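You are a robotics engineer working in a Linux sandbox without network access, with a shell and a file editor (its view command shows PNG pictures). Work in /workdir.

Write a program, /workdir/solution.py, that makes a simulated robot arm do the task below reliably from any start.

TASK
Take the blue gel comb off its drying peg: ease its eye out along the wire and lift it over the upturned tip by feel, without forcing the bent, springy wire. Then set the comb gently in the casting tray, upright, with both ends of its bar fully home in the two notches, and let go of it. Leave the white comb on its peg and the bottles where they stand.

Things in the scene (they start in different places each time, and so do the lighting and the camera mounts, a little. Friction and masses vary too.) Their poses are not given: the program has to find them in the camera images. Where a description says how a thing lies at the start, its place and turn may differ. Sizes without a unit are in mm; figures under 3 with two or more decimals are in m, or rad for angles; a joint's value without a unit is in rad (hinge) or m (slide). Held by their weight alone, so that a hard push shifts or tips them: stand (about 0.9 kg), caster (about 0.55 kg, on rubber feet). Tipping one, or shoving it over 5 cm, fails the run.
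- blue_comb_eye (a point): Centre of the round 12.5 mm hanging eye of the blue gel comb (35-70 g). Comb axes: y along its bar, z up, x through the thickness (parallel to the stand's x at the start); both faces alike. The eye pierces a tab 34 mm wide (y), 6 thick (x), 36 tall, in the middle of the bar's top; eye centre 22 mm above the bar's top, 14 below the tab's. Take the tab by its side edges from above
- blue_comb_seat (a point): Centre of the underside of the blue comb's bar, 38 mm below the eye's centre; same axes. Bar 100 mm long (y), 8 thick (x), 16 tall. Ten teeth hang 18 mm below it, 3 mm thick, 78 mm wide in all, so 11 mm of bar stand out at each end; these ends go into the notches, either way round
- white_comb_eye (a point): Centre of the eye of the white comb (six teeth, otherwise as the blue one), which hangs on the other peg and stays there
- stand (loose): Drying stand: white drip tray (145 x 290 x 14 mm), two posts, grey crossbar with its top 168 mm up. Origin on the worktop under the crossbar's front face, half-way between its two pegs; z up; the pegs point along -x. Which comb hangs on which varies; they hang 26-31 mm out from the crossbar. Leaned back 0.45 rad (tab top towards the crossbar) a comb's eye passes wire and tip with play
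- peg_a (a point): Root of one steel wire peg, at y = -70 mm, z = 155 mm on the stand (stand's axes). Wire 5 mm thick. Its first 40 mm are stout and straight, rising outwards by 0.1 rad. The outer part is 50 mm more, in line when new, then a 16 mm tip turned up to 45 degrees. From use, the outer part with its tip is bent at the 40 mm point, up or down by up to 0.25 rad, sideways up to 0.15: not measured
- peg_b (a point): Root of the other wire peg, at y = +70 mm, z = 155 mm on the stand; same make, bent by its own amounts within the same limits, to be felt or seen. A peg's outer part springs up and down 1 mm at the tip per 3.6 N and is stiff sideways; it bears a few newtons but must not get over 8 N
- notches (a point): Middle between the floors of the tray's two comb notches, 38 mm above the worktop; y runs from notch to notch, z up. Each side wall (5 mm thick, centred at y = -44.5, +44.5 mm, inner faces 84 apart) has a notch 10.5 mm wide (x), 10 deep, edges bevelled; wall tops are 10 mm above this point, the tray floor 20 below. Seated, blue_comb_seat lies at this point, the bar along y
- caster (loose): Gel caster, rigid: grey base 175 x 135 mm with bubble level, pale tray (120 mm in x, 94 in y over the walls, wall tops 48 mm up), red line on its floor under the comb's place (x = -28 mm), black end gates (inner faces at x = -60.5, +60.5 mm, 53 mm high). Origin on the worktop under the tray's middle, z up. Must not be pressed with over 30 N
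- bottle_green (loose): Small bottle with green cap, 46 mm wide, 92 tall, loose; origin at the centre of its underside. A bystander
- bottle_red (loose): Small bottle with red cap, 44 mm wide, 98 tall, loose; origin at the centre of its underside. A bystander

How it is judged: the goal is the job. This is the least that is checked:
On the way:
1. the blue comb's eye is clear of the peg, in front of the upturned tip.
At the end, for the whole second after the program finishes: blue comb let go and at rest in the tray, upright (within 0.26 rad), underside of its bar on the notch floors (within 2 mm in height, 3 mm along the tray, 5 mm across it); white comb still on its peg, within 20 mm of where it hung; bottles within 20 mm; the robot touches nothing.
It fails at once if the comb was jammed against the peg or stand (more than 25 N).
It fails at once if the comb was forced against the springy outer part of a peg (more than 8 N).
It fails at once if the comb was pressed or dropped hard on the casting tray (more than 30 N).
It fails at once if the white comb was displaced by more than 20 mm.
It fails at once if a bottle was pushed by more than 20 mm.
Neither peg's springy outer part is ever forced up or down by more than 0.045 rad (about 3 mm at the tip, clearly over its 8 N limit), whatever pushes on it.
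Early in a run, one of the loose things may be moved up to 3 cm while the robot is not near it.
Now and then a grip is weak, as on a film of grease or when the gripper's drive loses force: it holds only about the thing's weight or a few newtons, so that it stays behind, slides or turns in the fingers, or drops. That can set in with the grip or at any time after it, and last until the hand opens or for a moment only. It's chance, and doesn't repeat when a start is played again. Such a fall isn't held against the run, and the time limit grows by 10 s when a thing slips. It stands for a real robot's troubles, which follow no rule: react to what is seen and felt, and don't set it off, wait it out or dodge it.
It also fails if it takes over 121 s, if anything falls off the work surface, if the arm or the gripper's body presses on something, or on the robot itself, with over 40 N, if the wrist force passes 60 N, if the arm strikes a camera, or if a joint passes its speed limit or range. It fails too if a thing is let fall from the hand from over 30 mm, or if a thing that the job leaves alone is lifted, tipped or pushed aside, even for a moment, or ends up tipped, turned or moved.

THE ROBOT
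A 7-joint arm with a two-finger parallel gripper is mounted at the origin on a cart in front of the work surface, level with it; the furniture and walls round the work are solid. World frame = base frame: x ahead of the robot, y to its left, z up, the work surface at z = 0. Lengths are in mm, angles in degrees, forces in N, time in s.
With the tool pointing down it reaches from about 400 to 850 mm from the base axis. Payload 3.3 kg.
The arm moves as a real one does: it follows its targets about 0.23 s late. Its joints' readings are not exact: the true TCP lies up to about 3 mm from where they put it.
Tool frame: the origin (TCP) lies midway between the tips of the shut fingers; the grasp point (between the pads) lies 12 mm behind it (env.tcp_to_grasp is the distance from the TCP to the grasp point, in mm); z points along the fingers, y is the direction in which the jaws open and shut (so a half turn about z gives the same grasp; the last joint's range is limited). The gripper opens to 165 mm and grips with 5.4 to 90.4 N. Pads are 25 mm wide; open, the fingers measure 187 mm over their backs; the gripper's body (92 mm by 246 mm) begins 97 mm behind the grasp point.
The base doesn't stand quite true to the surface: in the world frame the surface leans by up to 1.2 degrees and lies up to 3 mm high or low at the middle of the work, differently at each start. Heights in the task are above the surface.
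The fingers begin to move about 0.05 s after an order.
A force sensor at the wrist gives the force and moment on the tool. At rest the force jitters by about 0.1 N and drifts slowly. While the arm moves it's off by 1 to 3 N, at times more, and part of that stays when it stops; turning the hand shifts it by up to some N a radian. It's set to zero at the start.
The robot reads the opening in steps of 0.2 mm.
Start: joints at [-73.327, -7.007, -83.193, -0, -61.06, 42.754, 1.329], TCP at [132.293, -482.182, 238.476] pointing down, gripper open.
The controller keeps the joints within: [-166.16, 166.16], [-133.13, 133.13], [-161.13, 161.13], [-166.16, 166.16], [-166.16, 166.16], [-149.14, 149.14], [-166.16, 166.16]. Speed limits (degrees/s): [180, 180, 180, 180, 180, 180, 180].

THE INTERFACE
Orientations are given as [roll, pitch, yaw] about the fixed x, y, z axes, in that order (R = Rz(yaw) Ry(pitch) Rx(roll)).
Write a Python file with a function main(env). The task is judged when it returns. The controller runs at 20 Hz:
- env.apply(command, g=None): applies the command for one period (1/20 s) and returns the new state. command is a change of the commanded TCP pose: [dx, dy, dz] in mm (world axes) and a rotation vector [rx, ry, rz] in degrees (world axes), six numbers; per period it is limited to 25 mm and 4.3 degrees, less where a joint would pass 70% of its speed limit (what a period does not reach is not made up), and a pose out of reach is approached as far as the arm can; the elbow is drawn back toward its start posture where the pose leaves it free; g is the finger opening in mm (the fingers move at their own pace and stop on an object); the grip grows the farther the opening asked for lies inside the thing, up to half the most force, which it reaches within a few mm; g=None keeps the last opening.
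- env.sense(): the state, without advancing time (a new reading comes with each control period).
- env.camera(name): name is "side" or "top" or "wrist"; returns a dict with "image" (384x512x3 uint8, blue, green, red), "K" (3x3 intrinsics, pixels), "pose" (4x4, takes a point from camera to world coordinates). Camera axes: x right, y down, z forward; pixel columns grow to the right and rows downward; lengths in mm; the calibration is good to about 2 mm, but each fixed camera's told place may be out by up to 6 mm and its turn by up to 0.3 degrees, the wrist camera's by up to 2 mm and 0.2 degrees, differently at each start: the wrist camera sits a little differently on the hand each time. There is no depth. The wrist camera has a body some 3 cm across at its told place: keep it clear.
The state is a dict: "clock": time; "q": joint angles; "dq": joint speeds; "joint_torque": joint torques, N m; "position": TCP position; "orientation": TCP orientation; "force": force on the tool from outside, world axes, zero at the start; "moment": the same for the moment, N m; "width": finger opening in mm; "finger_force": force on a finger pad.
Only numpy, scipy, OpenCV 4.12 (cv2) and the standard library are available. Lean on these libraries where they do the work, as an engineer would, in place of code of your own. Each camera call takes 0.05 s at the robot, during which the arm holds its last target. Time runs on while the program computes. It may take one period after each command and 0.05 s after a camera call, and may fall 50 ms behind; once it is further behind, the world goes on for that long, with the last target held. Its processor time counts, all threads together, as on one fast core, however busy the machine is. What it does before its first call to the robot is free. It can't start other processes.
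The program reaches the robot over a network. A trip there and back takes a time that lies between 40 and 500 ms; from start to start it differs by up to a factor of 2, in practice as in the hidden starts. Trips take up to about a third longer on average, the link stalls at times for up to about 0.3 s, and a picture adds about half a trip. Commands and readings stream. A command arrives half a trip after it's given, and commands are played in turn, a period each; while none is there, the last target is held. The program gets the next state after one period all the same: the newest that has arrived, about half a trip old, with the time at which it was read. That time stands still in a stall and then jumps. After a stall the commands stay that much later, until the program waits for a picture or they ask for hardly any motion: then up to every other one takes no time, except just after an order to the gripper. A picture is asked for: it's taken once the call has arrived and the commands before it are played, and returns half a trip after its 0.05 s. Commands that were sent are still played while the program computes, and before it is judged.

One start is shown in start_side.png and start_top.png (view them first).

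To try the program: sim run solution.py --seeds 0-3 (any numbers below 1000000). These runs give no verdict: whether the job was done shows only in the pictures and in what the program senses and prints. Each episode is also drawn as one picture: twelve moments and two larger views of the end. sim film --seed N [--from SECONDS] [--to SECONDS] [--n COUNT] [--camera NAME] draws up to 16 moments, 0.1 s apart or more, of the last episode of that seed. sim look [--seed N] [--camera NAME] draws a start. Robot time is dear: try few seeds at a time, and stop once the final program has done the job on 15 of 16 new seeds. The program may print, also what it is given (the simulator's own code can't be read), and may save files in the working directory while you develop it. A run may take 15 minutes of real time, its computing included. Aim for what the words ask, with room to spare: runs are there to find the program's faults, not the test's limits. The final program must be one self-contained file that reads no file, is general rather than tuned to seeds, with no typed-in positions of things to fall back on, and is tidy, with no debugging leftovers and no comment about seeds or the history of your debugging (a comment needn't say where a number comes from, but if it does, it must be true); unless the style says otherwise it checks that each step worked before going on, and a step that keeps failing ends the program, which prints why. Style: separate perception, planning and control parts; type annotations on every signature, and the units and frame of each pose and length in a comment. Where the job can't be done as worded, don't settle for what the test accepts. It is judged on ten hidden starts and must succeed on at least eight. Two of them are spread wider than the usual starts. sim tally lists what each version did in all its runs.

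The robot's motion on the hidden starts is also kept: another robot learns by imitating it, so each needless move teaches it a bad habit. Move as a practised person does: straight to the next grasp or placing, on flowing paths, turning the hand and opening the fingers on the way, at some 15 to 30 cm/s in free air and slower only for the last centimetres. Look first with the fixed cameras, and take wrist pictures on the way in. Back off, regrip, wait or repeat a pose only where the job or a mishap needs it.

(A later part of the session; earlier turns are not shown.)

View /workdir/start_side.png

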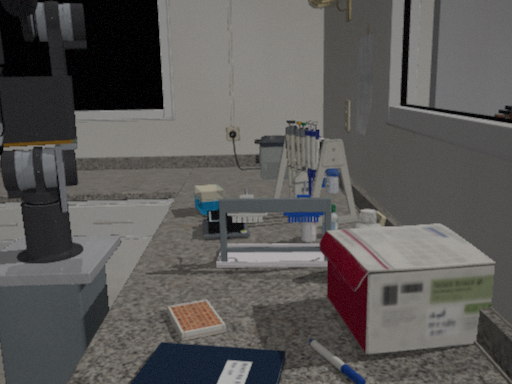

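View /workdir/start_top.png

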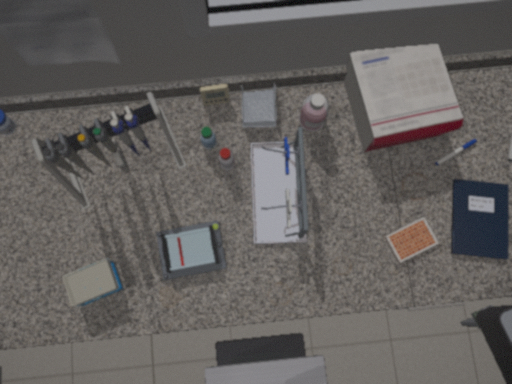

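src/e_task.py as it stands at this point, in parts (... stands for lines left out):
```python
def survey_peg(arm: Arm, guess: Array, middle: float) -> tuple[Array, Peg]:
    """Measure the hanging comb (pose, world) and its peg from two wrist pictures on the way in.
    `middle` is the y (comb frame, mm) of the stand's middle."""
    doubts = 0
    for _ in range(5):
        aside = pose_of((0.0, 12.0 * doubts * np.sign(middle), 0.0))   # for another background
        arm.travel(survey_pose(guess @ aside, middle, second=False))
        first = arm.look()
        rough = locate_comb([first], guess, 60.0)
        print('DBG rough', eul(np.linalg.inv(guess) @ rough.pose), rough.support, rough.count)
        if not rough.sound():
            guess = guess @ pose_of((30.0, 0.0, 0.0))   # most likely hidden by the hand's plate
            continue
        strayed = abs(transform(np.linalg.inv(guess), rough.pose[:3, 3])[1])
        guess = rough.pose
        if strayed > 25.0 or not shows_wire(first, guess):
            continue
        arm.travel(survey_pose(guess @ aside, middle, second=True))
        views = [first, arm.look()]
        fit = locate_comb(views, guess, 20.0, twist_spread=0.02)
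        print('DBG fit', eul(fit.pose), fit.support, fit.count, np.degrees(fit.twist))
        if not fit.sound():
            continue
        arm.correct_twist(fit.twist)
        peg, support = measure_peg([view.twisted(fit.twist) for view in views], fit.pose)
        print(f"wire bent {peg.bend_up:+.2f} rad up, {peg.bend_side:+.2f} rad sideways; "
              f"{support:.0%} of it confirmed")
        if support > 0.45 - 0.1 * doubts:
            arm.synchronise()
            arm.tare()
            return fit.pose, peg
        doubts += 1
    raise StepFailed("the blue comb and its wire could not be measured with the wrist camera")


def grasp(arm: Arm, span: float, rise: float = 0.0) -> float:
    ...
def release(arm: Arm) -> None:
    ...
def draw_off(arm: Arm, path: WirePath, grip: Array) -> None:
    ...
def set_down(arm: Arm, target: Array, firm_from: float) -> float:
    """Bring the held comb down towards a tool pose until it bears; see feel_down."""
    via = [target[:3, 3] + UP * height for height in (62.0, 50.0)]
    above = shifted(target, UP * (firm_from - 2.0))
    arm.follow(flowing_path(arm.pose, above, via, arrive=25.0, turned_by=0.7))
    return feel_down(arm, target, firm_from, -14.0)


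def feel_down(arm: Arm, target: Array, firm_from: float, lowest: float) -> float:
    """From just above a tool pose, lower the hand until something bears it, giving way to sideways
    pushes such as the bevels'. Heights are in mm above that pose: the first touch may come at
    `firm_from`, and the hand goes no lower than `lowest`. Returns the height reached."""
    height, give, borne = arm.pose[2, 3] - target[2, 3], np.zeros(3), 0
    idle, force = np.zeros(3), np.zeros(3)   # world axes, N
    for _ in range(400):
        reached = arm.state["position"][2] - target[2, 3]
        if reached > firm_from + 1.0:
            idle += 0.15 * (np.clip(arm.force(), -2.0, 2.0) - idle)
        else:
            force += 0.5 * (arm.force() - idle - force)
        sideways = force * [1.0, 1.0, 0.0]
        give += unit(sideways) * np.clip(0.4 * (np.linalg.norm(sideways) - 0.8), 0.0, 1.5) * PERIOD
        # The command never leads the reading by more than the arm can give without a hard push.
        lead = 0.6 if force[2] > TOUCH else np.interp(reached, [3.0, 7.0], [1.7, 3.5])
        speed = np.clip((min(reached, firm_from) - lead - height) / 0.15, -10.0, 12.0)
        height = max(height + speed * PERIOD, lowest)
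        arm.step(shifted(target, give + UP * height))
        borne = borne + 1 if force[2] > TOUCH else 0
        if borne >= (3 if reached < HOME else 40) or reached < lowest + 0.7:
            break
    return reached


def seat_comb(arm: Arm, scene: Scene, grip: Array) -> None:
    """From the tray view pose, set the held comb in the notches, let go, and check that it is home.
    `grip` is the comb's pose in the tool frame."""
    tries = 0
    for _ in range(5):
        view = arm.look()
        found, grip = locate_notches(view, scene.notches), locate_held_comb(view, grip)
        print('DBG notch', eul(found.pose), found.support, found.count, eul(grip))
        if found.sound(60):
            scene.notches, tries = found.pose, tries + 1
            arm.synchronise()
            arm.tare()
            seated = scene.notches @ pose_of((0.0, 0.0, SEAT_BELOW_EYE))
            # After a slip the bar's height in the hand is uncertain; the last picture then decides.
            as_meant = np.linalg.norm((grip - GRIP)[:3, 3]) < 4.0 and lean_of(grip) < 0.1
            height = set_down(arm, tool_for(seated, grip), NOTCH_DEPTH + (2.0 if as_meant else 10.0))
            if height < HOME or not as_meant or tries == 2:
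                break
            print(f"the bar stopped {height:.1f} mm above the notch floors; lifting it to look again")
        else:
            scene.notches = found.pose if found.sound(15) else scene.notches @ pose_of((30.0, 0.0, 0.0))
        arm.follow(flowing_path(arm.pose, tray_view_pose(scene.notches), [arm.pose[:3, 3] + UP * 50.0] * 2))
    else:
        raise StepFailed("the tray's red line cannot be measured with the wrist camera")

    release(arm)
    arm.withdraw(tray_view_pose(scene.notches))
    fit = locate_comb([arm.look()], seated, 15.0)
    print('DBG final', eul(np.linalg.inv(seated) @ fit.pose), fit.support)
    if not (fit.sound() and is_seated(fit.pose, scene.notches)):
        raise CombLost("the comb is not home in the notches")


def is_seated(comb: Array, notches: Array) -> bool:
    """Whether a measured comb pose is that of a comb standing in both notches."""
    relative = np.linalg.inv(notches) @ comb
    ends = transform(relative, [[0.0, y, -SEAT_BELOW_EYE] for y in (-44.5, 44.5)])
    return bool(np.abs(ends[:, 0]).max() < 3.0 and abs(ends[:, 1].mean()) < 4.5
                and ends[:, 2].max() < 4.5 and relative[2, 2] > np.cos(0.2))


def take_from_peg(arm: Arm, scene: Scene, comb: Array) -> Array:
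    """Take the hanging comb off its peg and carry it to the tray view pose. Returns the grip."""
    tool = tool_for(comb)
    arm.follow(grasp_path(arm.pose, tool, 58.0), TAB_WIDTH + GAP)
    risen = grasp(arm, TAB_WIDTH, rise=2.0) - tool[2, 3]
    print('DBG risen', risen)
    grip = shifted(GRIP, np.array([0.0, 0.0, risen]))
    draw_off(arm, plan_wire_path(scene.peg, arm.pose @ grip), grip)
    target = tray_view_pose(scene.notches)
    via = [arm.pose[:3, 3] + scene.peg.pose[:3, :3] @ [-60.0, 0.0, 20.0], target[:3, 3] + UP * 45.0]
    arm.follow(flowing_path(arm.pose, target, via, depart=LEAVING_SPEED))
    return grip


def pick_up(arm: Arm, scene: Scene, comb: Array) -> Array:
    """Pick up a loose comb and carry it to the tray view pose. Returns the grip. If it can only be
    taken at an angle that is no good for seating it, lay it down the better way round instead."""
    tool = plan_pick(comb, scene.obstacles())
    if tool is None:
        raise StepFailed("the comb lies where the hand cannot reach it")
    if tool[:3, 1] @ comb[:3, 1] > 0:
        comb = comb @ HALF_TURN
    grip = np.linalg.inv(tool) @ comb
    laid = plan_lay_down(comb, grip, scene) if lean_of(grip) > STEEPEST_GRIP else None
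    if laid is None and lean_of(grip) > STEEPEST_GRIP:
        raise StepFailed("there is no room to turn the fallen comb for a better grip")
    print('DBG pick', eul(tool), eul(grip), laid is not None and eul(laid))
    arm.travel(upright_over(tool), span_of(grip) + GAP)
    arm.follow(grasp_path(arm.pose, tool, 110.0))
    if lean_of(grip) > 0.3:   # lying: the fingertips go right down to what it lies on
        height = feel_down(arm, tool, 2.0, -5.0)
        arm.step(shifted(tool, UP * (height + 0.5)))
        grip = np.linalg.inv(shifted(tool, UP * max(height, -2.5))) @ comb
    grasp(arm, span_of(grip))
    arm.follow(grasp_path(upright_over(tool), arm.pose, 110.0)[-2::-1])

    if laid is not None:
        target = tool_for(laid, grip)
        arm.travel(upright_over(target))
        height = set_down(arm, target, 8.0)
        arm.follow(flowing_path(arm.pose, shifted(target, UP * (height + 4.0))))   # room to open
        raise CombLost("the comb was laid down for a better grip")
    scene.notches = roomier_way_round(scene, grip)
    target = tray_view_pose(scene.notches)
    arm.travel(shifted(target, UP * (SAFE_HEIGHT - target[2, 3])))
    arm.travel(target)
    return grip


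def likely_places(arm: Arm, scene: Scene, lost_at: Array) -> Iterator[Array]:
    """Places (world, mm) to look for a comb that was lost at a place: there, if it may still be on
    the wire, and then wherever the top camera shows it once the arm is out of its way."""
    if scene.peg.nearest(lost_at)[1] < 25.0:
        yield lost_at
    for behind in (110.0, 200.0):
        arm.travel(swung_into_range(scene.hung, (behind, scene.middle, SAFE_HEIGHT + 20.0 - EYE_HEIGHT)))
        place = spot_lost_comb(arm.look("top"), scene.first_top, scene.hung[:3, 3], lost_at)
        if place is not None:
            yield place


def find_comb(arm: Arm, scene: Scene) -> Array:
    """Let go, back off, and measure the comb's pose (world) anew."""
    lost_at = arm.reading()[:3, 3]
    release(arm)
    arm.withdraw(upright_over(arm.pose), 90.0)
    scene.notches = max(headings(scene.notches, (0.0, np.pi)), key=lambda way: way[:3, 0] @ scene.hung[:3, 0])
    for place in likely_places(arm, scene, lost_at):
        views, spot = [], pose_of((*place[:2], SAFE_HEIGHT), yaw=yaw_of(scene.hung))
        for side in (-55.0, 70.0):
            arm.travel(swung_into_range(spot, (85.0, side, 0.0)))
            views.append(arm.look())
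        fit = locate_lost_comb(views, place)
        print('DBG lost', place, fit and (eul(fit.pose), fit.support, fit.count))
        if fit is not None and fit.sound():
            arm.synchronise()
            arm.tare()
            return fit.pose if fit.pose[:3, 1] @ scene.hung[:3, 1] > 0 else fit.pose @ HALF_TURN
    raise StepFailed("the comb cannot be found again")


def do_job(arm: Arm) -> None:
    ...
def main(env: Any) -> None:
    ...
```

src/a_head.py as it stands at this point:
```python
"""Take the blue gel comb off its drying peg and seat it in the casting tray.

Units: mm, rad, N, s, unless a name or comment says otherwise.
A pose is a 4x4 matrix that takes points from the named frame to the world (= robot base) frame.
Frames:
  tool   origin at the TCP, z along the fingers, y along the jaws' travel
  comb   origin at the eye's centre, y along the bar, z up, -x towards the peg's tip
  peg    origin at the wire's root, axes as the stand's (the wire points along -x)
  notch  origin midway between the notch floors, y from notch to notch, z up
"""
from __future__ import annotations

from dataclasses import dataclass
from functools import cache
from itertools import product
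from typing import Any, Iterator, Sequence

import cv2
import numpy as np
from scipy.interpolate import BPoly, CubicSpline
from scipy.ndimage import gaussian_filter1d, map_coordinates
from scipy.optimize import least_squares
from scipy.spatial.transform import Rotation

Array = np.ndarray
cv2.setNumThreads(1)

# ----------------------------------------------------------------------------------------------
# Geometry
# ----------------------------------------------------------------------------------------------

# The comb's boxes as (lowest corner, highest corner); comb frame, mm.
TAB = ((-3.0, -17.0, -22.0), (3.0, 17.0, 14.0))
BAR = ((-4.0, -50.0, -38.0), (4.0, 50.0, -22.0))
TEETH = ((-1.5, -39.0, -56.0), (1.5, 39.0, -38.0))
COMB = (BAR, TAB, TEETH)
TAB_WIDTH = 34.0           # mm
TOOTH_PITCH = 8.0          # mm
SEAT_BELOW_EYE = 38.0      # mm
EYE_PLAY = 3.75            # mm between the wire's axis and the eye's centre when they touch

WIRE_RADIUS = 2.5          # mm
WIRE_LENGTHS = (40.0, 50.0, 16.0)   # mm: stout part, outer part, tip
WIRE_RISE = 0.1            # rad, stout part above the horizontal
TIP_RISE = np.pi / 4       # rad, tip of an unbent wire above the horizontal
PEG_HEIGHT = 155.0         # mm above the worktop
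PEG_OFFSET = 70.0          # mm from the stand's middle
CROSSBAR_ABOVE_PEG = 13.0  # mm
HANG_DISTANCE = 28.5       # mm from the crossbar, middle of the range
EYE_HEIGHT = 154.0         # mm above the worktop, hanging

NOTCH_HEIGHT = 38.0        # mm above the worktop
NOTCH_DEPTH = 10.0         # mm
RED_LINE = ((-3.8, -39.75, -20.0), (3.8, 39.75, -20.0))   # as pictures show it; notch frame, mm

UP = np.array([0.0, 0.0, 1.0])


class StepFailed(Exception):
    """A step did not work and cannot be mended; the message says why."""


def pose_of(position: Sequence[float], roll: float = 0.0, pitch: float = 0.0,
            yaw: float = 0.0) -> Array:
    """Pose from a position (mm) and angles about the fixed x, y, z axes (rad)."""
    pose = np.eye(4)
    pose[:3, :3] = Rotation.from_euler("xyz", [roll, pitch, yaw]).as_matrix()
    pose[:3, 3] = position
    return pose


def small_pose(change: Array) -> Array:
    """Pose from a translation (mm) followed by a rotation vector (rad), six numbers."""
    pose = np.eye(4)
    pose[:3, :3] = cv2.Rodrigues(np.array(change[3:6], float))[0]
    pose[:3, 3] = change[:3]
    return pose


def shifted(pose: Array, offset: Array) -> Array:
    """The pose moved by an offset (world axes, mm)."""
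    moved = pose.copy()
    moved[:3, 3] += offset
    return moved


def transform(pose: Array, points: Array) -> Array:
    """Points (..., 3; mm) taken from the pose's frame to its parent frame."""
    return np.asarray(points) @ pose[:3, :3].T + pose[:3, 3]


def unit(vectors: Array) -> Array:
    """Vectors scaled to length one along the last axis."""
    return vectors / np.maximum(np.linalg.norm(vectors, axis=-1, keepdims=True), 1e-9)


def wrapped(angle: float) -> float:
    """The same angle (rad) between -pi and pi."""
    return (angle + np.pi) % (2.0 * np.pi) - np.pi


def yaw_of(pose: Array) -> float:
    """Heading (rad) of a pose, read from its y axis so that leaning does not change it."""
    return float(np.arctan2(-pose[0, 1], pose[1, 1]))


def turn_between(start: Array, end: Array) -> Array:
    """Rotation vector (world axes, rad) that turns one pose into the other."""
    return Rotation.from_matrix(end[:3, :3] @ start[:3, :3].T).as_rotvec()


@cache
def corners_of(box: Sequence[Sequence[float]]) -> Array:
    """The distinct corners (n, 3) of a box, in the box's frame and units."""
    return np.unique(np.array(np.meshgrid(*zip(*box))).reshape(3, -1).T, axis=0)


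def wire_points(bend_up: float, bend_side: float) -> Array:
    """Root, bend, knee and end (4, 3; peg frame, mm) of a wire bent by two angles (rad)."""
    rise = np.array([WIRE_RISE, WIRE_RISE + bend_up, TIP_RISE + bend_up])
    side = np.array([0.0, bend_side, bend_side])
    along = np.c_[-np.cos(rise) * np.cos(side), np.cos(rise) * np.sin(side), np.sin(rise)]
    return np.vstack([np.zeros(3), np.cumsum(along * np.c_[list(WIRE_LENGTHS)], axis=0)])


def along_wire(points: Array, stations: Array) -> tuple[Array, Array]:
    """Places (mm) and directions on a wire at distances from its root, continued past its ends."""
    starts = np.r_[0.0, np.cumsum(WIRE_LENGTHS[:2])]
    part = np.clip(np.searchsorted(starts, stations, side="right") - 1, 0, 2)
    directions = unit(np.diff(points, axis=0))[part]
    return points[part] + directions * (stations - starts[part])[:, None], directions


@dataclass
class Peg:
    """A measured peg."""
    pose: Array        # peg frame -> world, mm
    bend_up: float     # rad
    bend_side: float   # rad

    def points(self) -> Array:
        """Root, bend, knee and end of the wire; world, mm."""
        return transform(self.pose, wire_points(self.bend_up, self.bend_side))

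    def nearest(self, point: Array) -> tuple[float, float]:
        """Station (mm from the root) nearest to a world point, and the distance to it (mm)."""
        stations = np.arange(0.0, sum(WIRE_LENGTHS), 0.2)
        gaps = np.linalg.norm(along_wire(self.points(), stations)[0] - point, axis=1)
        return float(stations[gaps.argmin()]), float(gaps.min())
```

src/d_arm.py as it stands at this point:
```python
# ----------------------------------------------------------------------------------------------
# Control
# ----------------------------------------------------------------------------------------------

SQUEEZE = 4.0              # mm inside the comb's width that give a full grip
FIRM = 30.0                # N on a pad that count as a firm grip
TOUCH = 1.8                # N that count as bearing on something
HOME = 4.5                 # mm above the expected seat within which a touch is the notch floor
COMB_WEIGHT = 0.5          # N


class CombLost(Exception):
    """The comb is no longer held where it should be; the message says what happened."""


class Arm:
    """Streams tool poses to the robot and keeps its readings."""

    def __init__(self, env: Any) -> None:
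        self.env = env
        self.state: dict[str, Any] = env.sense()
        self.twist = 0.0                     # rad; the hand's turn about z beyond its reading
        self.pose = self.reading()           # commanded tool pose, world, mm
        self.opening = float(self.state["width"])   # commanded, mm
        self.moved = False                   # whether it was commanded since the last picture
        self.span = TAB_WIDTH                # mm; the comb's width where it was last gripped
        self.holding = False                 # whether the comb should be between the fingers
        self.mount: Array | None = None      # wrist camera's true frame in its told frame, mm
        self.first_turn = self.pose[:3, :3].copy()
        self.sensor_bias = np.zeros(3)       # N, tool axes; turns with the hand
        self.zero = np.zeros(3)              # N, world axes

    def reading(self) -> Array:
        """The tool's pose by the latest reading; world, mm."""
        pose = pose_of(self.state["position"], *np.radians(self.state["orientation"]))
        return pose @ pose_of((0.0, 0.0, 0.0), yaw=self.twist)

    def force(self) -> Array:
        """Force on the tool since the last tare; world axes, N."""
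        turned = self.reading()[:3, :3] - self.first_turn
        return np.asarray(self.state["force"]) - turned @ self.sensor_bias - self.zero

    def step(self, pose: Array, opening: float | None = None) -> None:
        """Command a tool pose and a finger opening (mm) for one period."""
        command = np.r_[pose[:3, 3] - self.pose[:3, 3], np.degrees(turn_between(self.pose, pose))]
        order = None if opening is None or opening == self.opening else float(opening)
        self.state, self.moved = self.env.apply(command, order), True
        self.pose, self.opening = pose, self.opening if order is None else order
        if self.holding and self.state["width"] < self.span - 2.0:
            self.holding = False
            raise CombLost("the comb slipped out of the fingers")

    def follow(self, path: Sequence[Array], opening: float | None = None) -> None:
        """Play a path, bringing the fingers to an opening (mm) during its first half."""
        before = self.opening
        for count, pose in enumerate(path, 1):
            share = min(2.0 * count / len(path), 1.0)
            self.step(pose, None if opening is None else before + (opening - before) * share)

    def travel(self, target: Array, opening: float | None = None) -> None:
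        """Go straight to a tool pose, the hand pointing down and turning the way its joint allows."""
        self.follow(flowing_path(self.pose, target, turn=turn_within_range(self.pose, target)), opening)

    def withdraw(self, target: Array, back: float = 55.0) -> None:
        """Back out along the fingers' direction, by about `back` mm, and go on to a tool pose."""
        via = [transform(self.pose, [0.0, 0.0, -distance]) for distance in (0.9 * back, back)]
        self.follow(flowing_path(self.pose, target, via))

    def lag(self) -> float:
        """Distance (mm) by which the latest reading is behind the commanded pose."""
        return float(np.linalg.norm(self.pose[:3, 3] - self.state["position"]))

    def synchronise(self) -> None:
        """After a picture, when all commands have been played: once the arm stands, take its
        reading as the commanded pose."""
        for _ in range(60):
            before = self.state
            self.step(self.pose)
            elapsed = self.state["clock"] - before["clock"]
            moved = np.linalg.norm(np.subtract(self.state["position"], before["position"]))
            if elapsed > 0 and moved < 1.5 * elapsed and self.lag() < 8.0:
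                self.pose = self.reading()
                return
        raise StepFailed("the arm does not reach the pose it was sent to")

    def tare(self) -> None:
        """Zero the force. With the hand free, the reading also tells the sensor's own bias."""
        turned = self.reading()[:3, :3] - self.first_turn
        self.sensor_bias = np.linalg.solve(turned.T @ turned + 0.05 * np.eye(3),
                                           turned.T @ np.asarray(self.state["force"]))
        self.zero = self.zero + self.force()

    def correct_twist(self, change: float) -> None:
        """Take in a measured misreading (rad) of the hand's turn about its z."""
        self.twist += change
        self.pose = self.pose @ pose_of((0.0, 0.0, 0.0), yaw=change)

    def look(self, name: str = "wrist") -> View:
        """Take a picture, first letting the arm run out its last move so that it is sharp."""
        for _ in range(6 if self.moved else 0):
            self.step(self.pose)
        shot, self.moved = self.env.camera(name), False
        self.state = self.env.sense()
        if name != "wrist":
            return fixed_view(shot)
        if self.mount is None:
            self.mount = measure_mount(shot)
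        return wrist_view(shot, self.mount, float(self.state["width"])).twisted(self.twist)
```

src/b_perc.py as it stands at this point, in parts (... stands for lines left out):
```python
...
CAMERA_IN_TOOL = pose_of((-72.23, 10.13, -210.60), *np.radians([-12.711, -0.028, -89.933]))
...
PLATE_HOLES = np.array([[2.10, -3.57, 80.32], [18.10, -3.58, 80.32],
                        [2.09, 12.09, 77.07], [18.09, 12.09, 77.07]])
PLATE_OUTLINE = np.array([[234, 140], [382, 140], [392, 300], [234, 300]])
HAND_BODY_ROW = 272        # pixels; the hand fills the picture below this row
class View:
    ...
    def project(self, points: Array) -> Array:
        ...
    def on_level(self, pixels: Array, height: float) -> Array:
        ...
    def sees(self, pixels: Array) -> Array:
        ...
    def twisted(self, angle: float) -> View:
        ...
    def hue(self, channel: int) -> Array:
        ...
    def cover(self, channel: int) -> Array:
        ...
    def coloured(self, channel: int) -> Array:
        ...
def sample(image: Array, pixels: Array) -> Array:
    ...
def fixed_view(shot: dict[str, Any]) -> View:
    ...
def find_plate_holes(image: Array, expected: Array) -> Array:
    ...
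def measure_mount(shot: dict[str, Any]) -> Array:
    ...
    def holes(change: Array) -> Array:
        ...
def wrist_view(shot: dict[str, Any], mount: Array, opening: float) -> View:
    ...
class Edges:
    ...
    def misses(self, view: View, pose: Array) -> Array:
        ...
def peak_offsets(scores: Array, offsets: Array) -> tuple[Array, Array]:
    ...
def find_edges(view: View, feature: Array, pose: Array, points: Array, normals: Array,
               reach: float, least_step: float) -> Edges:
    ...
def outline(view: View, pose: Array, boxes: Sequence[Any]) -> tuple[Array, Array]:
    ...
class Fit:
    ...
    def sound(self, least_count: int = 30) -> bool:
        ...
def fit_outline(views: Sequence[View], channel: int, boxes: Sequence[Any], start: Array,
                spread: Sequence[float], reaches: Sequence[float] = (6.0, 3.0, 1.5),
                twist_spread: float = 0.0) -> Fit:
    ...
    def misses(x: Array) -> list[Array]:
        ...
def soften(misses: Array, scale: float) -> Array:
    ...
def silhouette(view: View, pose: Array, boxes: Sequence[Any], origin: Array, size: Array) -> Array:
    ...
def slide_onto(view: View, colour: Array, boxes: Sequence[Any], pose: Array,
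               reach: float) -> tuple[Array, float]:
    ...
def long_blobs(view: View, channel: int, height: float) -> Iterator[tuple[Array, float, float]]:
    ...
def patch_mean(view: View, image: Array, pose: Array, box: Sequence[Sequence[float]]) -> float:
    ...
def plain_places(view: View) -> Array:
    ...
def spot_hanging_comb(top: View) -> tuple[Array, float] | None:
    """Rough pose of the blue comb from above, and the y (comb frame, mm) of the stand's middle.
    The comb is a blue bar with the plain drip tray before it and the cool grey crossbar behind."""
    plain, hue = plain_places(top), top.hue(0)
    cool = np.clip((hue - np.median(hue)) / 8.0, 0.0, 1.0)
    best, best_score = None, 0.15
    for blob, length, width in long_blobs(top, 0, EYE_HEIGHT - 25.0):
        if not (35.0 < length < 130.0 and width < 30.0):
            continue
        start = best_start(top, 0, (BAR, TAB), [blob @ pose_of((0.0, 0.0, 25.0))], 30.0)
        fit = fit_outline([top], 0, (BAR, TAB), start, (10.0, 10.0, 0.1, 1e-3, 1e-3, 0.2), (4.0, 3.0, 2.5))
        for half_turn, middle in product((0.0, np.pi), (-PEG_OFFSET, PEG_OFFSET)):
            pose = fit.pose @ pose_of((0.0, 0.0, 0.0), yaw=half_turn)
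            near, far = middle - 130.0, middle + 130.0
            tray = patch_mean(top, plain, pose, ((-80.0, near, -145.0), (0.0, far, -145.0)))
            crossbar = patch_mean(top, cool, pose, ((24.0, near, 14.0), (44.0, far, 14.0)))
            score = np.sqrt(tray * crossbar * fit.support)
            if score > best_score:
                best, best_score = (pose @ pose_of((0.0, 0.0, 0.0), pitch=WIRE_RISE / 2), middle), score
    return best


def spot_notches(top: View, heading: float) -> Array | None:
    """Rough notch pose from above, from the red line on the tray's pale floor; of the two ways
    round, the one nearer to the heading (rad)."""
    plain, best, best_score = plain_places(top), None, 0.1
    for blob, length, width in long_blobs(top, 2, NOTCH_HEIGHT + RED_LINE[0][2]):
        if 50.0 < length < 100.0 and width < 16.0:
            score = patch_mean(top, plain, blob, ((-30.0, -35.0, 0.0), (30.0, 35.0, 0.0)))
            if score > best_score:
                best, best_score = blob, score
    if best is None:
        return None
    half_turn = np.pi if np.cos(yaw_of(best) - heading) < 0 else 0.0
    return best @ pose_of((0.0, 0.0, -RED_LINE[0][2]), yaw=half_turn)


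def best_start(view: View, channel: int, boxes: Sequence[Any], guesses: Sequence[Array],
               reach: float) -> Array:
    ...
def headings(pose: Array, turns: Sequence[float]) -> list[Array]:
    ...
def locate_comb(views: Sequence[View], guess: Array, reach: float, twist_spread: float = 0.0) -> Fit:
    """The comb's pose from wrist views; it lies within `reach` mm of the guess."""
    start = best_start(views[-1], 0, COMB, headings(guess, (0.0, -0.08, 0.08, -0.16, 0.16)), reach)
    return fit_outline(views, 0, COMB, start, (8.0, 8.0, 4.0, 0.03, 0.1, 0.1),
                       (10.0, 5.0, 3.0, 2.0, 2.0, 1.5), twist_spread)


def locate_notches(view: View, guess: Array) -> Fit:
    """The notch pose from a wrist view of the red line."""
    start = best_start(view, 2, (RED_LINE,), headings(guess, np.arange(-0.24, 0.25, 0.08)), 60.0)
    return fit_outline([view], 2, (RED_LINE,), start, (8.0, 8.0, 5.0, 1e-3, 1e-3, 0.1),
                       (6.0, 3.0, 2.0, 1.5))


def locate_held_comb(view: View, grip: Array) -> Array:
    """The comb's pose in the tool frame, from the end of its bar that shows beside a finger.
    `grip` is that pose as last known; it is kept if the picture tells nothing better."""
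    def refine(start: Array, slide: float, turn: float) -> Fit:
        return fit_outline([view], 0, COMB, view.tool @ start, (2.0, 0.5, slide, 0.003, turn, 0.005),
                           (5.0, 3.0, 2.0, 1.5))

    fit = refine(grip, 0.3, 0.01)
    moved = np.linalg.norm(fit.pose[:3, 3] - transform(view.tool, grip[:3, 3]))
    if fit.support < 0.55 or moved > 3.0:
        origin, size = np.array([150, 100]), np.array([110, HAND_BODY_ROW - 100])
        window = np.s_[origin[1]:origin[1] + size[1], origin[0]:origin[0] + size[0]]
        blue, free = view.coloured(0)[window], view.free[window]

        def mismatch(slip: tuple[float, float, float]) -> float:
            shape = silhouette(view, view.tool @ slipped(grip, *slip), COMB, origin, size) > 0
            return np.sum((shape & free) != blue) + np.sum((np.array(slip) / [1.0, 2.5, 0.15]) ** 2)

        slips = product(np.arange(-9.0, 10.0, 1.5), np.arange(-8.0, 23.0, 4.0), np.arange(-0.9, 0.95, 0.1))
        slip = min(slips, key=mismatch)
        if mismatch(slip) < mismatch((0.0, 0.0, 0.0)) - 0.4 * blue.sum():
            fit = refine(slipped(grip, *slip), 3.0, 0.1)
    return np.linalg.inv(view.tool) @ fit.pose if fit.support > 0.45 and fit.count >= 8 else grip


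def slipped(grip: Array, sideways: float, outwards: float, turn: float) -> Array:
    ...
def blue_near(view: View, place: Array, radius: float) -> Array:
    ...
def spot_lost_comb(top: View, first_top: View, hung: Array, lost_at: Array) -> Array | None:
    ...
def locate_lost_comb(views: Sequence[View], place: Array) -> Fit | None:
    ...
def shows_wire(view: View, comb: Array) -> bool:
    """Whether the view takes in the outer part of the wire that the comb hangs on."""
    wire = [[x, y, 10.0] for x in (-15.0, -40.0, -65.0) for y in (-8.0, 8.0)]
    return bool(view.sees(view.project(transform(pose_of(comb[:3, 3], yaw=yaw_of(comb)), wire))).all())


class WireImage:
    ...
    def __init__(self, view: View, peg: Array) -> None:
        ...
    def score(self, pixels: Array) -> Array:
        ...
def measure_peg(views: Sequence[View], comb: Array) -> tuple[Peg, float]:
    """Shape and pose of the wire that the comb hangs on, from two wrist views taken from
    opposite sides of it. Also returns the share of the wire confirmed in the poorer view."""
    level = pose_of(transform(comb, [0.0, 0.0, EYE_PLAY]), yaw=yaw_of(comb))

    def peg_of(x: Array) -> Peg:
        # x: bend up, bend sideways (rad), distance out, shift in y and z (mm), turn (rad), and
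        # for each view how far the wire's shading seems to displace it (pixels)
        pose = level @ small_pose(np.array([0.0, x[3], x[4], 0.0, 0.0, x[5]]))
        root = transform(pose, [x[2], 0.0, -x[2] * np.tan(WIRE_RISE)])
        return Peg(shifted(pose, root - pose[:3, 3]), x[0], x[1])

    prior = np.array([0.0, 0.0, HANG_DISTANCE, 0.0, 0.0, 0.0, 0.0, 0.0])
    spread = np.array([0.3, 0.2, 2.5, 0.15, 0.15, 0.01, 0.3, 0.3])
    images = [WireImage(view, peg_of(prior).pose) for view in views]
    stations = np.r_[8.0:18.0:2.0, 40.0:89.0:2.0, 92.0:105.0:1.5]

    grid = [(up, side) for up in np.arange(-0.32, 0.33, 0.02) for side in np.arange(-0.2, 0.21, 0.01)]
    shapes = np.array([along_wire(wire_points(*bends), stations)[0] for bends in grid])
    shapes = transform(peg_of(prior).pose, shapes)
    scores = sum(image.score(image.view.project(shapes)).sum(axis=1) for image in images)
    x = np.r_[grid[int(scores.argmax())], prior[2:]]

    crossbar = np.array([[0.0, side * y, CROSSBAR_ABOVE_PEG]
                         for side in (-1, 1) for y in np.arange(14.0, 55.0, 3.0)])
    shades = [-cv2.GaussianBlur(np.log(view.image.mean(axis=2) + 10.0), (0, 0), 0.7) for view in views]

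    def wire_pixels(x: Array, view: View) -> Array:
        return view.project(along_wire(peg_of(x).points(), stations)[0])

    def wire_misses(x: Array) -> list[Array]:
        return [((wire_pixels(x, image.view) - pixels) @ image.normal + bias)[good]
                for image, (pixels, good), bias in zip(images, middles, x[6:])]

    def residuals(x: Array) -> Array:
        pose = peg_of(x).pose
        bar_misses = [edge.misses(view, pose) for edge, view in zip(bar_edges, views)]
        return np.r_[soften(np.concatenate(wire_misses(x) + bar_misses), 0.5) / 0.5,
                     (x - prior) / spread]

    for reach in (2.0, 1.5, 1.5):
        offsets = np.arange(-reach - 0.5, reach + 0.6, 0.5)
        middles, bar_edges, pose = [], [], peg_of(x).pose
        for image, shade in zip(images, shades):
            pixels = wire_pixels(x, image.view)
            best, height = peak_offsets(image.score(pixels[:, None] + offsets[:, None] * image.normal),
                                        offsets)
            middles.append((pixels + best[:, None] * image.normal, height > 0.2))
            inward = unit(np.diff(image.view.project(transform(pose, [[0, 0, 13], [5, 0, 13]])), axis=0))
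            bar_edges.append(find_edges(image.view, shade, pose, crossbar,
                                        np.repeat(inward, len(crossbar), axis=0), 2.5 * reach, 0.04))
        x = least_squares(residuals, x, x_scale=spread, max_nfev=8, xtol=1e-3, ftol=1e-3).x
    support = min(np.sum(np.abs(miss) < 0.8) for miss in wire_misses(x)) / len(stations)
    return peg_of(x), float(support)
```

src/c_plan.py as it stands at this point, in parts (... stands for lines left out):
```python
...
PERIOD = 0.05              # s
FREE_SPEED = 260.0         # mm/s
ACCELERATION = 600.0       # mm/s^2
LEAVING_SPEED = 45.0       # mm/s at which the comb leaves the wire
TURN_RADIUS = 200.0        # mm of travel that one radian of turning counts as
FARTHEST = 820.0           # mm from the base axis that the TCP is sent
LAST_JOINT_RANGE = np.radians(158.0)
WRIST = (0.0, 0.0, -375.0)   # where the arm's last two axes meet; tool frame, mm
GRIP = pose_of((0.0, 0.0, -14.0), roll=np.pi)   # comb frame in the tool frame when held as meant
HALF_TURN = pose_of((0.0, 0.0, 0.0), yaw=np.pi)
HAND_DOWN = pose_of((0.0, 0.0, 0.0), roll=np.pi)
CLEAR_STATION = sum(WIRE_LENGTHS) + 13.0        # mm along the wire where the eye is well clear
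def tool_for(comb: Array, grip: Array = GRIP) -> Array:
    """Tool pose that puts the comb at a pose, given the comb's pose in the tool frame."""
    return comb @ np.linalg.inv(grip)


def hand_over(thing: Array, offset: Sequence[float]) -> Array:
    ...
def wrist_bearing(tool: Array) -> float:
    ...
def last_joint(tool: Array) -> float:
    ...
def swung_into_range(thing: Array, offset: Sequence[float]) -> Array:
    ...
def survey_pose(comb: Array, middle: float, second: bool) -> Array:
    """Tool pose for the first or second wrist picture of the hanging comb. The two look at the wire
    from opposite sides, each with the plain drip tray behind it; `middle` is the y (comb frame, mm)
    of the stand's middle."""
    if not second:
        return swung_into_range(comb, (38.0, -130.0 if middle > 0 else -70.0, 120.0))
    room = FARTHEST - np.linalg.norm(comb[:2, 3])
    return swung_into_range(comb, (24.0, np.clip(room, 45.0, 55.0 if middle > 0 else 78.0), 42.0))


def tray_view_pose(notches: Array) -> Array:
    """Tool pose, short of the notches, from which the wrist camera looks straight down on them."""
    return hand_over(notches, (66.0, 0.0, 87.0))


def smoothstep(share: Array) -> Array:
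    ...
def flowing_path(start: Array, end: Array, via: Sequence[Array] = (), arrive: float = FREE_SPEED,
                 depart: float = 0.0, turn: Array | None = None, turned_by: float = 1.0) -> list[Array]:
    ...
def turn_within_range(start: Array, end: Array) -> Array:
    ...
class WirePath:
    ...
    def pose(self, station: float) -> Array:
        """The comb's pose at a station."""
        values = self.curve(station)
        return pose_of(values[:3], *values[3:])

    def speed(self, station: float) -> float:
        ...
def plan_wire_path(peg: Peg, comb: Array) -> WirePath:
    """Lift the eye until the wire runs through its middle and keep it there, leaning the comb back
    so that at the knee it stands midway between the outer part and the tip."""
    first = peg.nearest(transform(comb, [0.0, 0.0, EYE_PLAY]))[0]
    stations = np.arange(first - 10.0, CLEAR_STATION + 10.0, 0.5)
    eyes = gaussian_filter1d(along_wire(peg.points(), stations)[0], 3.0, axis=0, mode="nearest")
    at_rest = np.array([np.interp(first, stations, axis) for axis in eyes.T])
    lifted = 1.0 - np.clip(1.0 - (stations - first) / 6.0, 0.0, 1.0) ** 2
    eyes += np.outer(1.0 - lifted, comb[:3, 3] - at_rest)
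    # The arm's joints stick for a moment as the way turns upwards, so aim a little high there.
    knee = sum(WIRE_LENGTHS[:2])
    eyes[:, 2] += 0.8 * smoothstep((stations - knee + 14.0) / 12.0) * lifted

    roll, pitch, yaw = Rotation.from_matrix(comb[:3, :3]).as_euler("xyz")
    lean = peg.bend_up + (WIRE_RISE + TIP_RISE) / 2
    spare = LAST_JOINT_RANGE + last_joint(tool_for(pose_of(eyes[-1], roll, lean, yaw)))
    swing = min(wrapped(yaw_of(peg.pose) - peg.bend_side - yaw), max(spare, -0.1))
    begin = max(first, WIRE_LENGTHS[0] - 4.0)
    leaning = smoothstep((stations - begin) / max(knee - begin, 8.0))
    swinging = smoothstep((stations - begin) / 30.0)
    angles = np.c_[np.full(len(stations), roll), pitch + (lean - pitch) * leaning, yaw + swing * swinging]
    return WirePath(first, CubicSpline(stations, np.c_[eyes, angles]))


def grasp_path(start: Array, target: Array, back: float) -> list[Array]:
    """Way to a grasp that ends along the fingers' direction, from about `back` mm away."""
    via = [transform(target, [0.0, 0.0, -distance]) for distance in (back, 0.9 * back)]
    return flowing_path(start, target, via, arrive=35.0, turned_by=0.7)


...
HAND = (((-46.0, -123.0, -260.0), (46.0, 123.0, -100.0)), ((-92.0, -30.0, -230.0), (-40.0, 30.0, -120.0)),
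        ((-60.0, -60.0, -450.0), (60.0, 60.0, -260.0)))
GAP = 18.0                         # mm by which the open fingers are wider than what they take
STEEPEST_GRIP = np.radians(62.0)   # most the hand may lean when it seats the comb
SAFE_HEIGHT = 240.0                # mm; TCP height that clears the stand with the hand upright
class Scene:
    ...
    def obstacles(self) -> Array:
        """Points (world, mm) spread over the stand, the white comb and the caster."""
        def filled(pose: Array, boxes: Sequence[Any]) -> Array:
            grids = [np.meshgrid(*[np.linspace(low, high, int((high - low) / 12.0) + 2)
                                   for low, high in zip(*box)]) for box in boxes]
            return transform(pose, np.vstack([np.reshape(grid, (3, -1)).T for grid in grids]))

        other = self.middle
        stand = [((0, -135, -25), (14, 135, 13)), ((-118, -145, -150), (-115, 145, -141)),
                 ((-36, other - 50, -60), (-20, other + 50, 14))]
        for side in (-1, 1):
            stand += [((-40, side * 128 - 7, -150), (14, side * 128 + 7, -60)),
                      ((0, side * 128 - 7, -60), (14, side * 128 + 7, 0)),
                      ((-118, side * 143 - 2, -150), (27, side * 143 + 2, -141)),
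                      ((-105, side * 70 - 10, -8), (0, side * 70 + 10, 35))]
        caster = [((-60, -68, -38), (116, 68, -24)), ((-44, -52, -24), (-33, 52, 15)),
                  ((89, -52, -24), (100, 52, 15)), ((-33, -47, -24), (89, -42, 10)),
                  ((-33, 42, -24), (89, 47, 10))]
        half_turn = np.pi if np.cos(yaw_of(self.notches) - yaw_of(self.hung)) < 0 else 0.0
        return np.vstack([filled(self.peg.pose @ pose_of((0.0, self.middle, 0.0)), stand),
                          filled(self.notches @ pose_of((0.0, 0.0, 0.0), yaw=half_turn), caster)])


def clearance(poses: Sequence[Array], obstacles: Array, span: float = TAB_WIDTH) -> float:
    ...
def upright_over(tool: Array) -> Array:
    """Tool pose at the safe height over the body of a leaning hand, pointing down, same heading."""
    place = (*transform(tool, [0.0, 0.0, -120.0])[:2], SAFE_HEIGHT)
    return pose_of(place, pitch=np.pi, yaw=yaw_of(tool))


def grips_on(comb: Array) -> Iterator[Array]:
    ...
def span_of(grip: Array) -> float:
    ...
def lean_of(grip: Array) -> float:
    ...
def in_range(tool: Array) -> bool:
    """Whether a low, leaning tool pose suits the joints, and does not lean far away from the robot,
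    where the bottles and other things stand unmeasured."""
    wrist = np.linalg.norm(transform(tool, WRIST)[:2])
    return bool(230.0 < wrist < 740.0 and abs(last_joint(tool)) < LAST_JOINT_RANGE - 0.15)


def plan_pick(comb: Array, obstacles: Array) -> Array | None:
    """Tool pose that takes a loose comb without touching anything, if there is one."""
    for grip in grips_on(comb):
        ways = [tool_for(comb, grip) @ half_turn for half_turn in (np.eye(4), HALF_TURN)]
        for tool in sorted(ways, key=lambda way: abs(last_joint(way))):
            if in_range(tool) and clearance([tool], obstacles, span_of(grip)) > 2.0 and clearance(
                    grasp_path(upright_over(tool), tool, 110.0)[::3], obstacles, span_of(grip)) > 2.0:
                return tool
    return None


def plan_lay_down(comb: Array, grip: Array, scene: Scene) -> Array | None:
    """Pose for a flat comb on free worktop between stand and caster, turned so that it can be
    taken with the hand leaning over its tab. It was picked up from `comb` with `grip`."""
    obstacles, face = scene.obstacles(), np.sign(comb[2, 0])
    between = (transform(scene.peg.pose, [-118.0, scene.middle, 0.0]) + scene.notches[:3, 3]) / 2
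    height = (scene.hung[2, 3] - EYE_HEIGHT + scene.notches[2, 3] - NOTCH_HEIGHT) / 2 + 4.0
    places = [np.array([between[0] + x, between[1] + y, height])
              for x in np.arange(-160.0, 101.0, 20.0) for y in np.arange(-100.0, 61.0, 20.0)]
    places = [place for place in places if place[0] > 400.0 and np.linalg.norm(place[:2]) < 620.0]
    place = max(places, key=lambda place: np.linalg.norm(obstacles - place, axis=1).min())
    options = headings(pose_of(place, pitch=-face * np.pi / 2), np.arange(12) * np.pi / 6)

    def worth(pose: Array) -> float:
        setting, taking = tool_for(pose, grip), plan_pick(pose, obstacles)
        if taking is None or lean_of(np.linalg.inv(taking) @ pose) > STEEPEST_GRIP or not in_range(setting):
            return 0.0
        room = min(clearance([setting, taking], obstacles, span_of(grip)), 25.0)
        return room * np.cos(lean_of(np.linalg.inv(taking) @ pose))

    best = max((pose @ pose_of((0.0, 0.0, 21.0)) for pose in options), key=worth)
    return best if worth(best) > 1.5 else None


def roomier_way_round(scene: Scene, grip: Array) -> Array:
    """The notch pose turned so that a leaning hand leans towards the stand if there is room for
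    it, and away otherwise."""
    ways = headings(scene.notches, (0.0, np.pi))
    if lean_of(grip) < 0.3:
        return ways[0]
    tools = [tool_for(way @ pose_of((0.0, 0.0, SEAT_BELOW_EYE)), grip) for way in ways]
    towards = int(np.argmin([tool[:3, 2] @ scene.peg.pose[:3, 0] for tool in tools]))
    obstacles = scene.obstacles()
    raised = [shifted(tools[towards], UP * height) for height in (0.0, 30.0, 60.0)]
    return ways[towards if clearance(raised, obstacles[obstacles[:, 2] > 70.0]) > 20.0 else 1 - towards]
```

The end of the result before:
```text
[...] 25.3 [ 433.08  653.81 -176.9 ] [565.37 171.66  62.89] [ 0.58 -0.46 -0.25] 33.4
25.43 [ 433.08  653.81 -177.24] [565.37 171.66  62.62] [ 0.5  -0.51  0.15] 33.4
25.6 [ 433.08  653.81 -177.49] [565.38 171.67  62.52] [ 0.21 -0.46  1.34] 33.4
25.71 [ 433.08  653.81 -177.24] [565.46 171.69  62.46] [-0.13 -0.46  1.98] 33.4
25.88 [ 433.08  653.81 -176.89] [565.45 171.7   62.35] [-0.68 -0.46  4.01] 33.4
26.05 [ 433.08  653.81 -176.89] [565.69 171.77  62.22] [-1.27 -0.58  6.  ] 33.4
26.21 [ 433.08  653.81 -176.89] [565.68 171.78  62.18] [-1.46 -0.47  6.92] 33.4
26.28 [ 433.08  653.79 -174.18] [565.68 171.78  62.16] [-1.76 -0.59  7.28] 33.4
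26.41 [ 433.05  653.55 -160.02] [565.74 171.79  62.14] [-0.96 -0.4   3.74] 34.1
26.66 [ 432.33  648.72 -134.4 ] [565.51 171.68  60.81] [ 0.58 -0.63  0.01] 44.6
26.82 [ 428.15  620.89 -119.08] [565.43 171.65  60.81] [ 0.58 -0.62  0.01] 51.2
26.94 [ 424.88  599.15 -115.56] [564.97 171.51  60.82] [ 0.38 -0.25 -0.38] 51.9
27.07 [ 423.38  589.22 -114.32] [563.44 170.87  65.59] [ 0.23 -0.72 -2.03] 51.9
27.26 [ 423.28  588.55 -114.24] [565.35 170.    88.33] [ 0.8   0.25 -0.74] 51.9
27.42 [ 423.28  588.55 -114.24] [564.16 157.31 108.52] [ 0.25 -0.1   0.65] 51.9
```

```bash
cd /workdir; cp -r src src_dbg; sed -i "/print('DBG/d" src/e_task.py
python3 - <<'E'
import re
def sub(f,a,b):
    s=open(f).read(); assert s.count(a)==1,(f,a,s.count(a)); open(f,'w').write(s.replace(a,b))
A,B,C,D,E=['src/'+n for n in ('a_head.py','b_perc.py','c_plan.py','d_arm.py','e_task.py')]
sub(E,"np.interp(reached, [3.0, 7.0], [1.7, 3.5])","np.interp(reached, [2.0, 5.0], [1.9, 3.5])")
sub(A,'''A pose is a 4x4 matrix that takes points from the named frame to the world (= robot base) frame.
''','''A pose is a 4x4 matrix that takes points from the named frame to the world (= robot base) frame.
A grip is the comb's pose in the tool frame. A station is a distance along a wire from its root.
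''')
sub(E,'''def survey_peg(''','''# ----------------------------------------------------------------------------------------------
# The job, step by step
# ----------------------------------------------------------------------------------------------

def survey_peg(''')
sub(E,'''            if height < HOME or not as_meant or tries == 2:
                break
            print(f"the bar stopped {height:.1f} mm above the notch floors; lifting it to look again")
''','''            print(f"the bar bears {height:+.1f} mm from where the notch floors were seen")
            if height < HOME or not as_meant or tries == 2:
                break
''')
sub(E,'''    """Bring the held comb down towards a tool pose until it bears; see feel_down."""''','''    """Bring the held comb down towards a tool pose (world, mm) until it bears. Heights (mm) are as
    in feel_down."""''')
sub(E,'''    """Whether a measured comb pose is that of a comb standing in both notches."""''','''    """Whether a measured comb stands in both notches (both poses in the world, mm)."""''')
sub(E,'''    """Take the hanging comb off its peg and carry it to the tray view pose. Returns the grip."""''','''    """Take the hanging comb (pose in the world, mm) off its peg and carry it to the tray view pose.
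    Returns the grip (mm)."""''')
sub(E,'''    """Pick up a loose comb and carry it to the tray view pose. Returns the grip. If it can only be
    taken at an angle that is no good for seating it, lay it down the better way round instead."""''','''    """Pick up a loose comb (pose in the world, mm) and carry it to the tray view pose. Returns the
    grip (mm). If it can only be taken at an angle that is no good for seating it, lay it down the
    better way round instead."""''')
sub(E,'''measure the comb's pose (world) anew''','''measure the comb's pose (world, mm) anew''')
sub(E,'''    """Measure the hanging comb (pose, world) and its peg from two wrist pictures on the way in.
    `middle` is the y (comb frame, mm) of the stand's middle."""''','''    """Measure the hanging comb's pose (world, mm) and its peg from two wrist pictures on the way in.
    `guess` is its rough pose, `middle` the y (comb frame, mm) of the stand's middle."""''')
sub(E,'''    scene.notches = max(headings(scene.notches, (0.0, np.pi)), key=lambda way: way[:3, 0] @ scene.hung[:3, 0])
''','''    scene.notches = max(headings(scene.notches, (0.0, np.pi)),
                        key=lambda way: way[:3, 0] @ scene.hung[:3, 0])
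''')
sub(E,'''        arm.follow(flowing_path(arm.pose, tray_view_pose(scene.notches), [arm.pose[:3, 3] + UP * 50.0] * 2))
''','''        above = arm.pose[:3, 3] + UP * 50.0
        arm.follow(flowing_path(arm.pose, tray_view_pose(scene.notches), [above, above]))
''')
sub(E,'''    for behind in (110.0, 200.0):
        arm.travel(swung_into_range(scene.hung, (behind, scene.middle, SAFE_HEIGHT + 20.0 - EYE_HEIGHT)))
''','''    for behind in (110.0, 200.0):   # mm behind the comb's place on the peg
        aside = (behind, scene.middle, SAFE_HEIGHT + 20.0 - EYE_HEIGHT)
        arm.travel(swung_into_range(scene.hung, aside))
''')
sub(B,'''        origin, size = np.array([150, 100]), np.array([110, HAND_BODY_ROW - 100])
''','''        # The part of the picture (pixels) beside the plate in which the held comb can show.
        origin, size = np.array([150, 100]), np.array([110, HAND_BODY_ROW - 100])
''')
sub(B,'''        slips = product(np.arange(-9.0, 10.0, 1.5), np.arange(-8.0, 23.0, 4.0), np.arange(-0.9, 0.95, 0.1))
''','''        slips = product(np.arange(-9.0, 10.0, 1.5), np.arange(-8.0, 23.0, 4.0),
                        np.arange(-0.9, 0.95, 0.1))
''')
sub(B,'''    """The comb's pose from wrist views; it lies''','''    """The comb's pose (world, mm) from wrist views; it lies''')
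sub(B,'''    """The notch pose from a wrist view of the red line."""''','''    """The notch pose (world, mm) from a wrist view of the red line, given a rough one."""''')
sub(B,'''    """The comb's pose in the tool frame, from the end''','''    """The comb's pose in the tool frame (mm), from the end''')
sub(B,'''    """Rough pose of the blue comb from above, and the y (comb frame, mm) of the stand's middle.
    The comb is a blue bar with the plain drip tray before it and the cool grey crossbar behind."""''','''    """Rough pose (world, mm) of the blue comb from above, and the y (comb frame, mm) of the stand's
    middle. The comb is a blue bar with the plain drip tray before it and the grey crossbar behind."""''')
sub(B,'''    """Rough notch pose from above, from the red line on the tray's pale floor; of the two ways
    round, the one nearer to the heading (rad)."""''','''    """Rough notch pose (world, mm) from above, from the red line on the tray's pale floor; of the
    two ways round, the one nearer to the heading (rad)."""''')
sub(B,'''    """Shape and pose of the wire that the comb hangs on, from two wrist views taken from
    opposite sides of it. Also''','''    """Shape and pose of the wire that the comb (pose in the world, mm) hangs on, from two wrist views
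    on opposite sides of it. Also''')
sub(B,'''that the comb hangs on."""
    wire =''','''that the comb (world, mm) hangs on."""
    wire =''')
sub(C,'''    """Whether a low, leaning tool pose suits the joints, and does not lean far away from the robot,
    where the bottles and other things stand unmeasured."""''','''    """Whether a low, leaning tool pose (world, mm) suits the joints, and does not lean far away from
    the robot, where the bottles and other things stand unmeasured."""''')
sub(C,'''        other = self.middle
        stand =''','''        # Boxes (mm): the stand's about its middle at peg height, the caster's in the notch frame.
        other = self.middle
        stand =''')
sub(C,'''    """Tool pose that takes a loose comb without touching anything, if there is one."""''','''    """Tool pose that takes a loose comb without touching the obstacle points, if there is one; all
    in the world, mm."""''')
sub(C,'''    """Pose for a flat comb on free worktop between stand and caster, turned so that it can be
    taken with''','''    """Pose (world, mm) for a flat comb on free worktop between stand and caster, turned so that it
    can be taken with''')
sub(C,'''        if taking is None or lean_of(np.linalg.inv(taking) @ pose) > STEEPEST_GRIP or not in_range(setting):
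            return 0.0
        room = min(clearance([setting, taking], obstacles, span_of(grip)), 25.0)
        return room * np.cos(lean_of(np.linalg.inv(taking) @ pose))
''','''        if taking is None or not in_range(setting):
            return 0.0
        lean = lean_of(np.linalg.inv(taking) @ pose)
        room = min(clearance([setting, taking], obstacles, span_of(grip)), 25.0)
        return room * np.cos(lean) if lean <= STEEPEST_GRIP else 0.0
''')
sub(C,'''    """The notch pose turned so that a leaning hand leans towards the stand if there is room for
    it, and away otherwise."""''','''    """The notch pose (world, mm) turned so that a leaning hand leans towards the stand if there is
    room for it, and away otherwise."""''')
sub(C,'''    """Way to a grasp that ends along the fingers' direction, from about `back` mm away."""''','''    """Tool poses (world, mm) to a grasp, ending along the fingers from about `back` mm away."""''')
sub(C,'''    """Tool pose at the safe height over the body of a leaning hand, pointing down, same heading."""''','''    """Tool pose (world, mm) at the safe height over a leaning hand, pointing down, same heading."""''')
sub(C,'''    """Tool pose, short of the notches, from which the wrist camera looks straight down on them."""''','''    """Tool pose (world, mm), short of the notches, from which the wrist camera looks down on them."""''')
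sub(C,'''    """Tool pose that puts the comb at a pose, given the comb's pose in the tool frame."""''','''    """Tool pose that puts the comb at a pose (both world, mm), given the grip."""''')
sub(C,'''    """Tool pose for the first or second wrist picture of the hanging comb. The two look at the wire
    from opposite sides, each with the plain drip tray behind it; `middle` is the y (comb frame, mm)
    of the stand's middle."""''','''    """Tool pose (world, mm) for the first or second wrist picture of the hanging comb. The two look
    at the wire from opposite sides, each with the plain drip tray behind it; `middle` is the y
    (comb frame, mm) of the stand's middle."""''')
sub(C,'''    so that at the knee it stands midway between the outer part and the tip."""''','''    so that at the knee it stands midway between the outer part and the tip. `comb` is its pose
    (world, mm) as it hangs."""''')
sub(C,'''        """The comb's pose at a station."""''','''        """The comb's pose (world, mm) at a station (mm)."""''')
sub(D,'''"""Command a tool pose and a finger''','''"""Command a tool pose (world, mm) and a finger''')
E
cat src/[a-e]_*.py > solution.py
awk 'length>106{print FILENAME": "FNR": "length": "$0}' solution.py; grep -n -i "dbg\|seed\|eul(" solution.py
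python3 - <<'E'
import ast,re
s=open('/workdir/solution.py').read();t=ast.parse(s)
for n in ast.walk(t):
    if isinstance(n,ast.FunctionDef):
        if n.returns is None or any(a.annotation is None and a.arg!='self' for a in n.args.args): print('ann',n.name)
names=[n.name for n in ast.walk(t) if isinstance(n,(ast.FunctionDef,ast.ClassDef))]+[x.id for n in t.body if isinstance(n,ast.Assign) for x in n.targets]+[a.asname or a.name for n in t.body if isinstance(n,(ast.Import,ast.ImportFrom)) for a in n.names]
print([n for n in names if len(re.findall(r'\b'+n+r'\b',s))<2])
E
python3 -m pyflakes solution.py 2>&1 | head; wc -l solution.py; grep -n -B3 "^# -----" solution.py | head -60
```

```text
solution.py: 202: 107:         return cv2.GaussianBlur(0.2 * self.image[..., channel] - self.image[..., 2 - channel], (0, 0), 0.6)
solution.py: 441: 107:         fit = fit_outline([top], 0, (BAR, TAB), start, (10.0, 10.0, 0.1, 1e-3, 1e-3, 0.2), (4.0, 3.0, 2.5))
['main', 'PEG_HEIGHT', 'annotations']
1351 solution.py
26-Array = np.ndarray
27-cv2.setNumThreads(1)
28-
29:# ----------------------------------------------------------------------------------------------
30-# Geometry
31:# ----------------------------------------------------------------------------------------------
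--
150-        return float(stations[gaps.argmin()]), float(gaps.min())
151-
152-
153:# ----------------------------------------------------------------------------------------------
154-# Perception
155:# ----------------------------------------------------------------------------------------------
--
649-    return peg_of(x), float(support)
650-
651-
652:# ----------------------------------------------------------------------------------------------
653-# Planning
654:# ----------------------------------------------------------------------------------------------
--
945-    return ways[towards if clearance(raised, obstacles[obstacles[:, 2] > 70.0]) > 20.0 else 1 - towards]
946-
947-
948:# ----------------------------------------------------------------------------------------------
949-# Control
950:# ----------------------------------------------------------------------------------------------
--
1055-        return wrist_view(shot, self.mount, float(self.state["width"])).twisted(self.twist)
1056-
1057-
1058:# ----------------------------------------------------------------------------------------------
1059-# The job, step by step
1060:# ----------------------------------------------------------------------------------------------
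```

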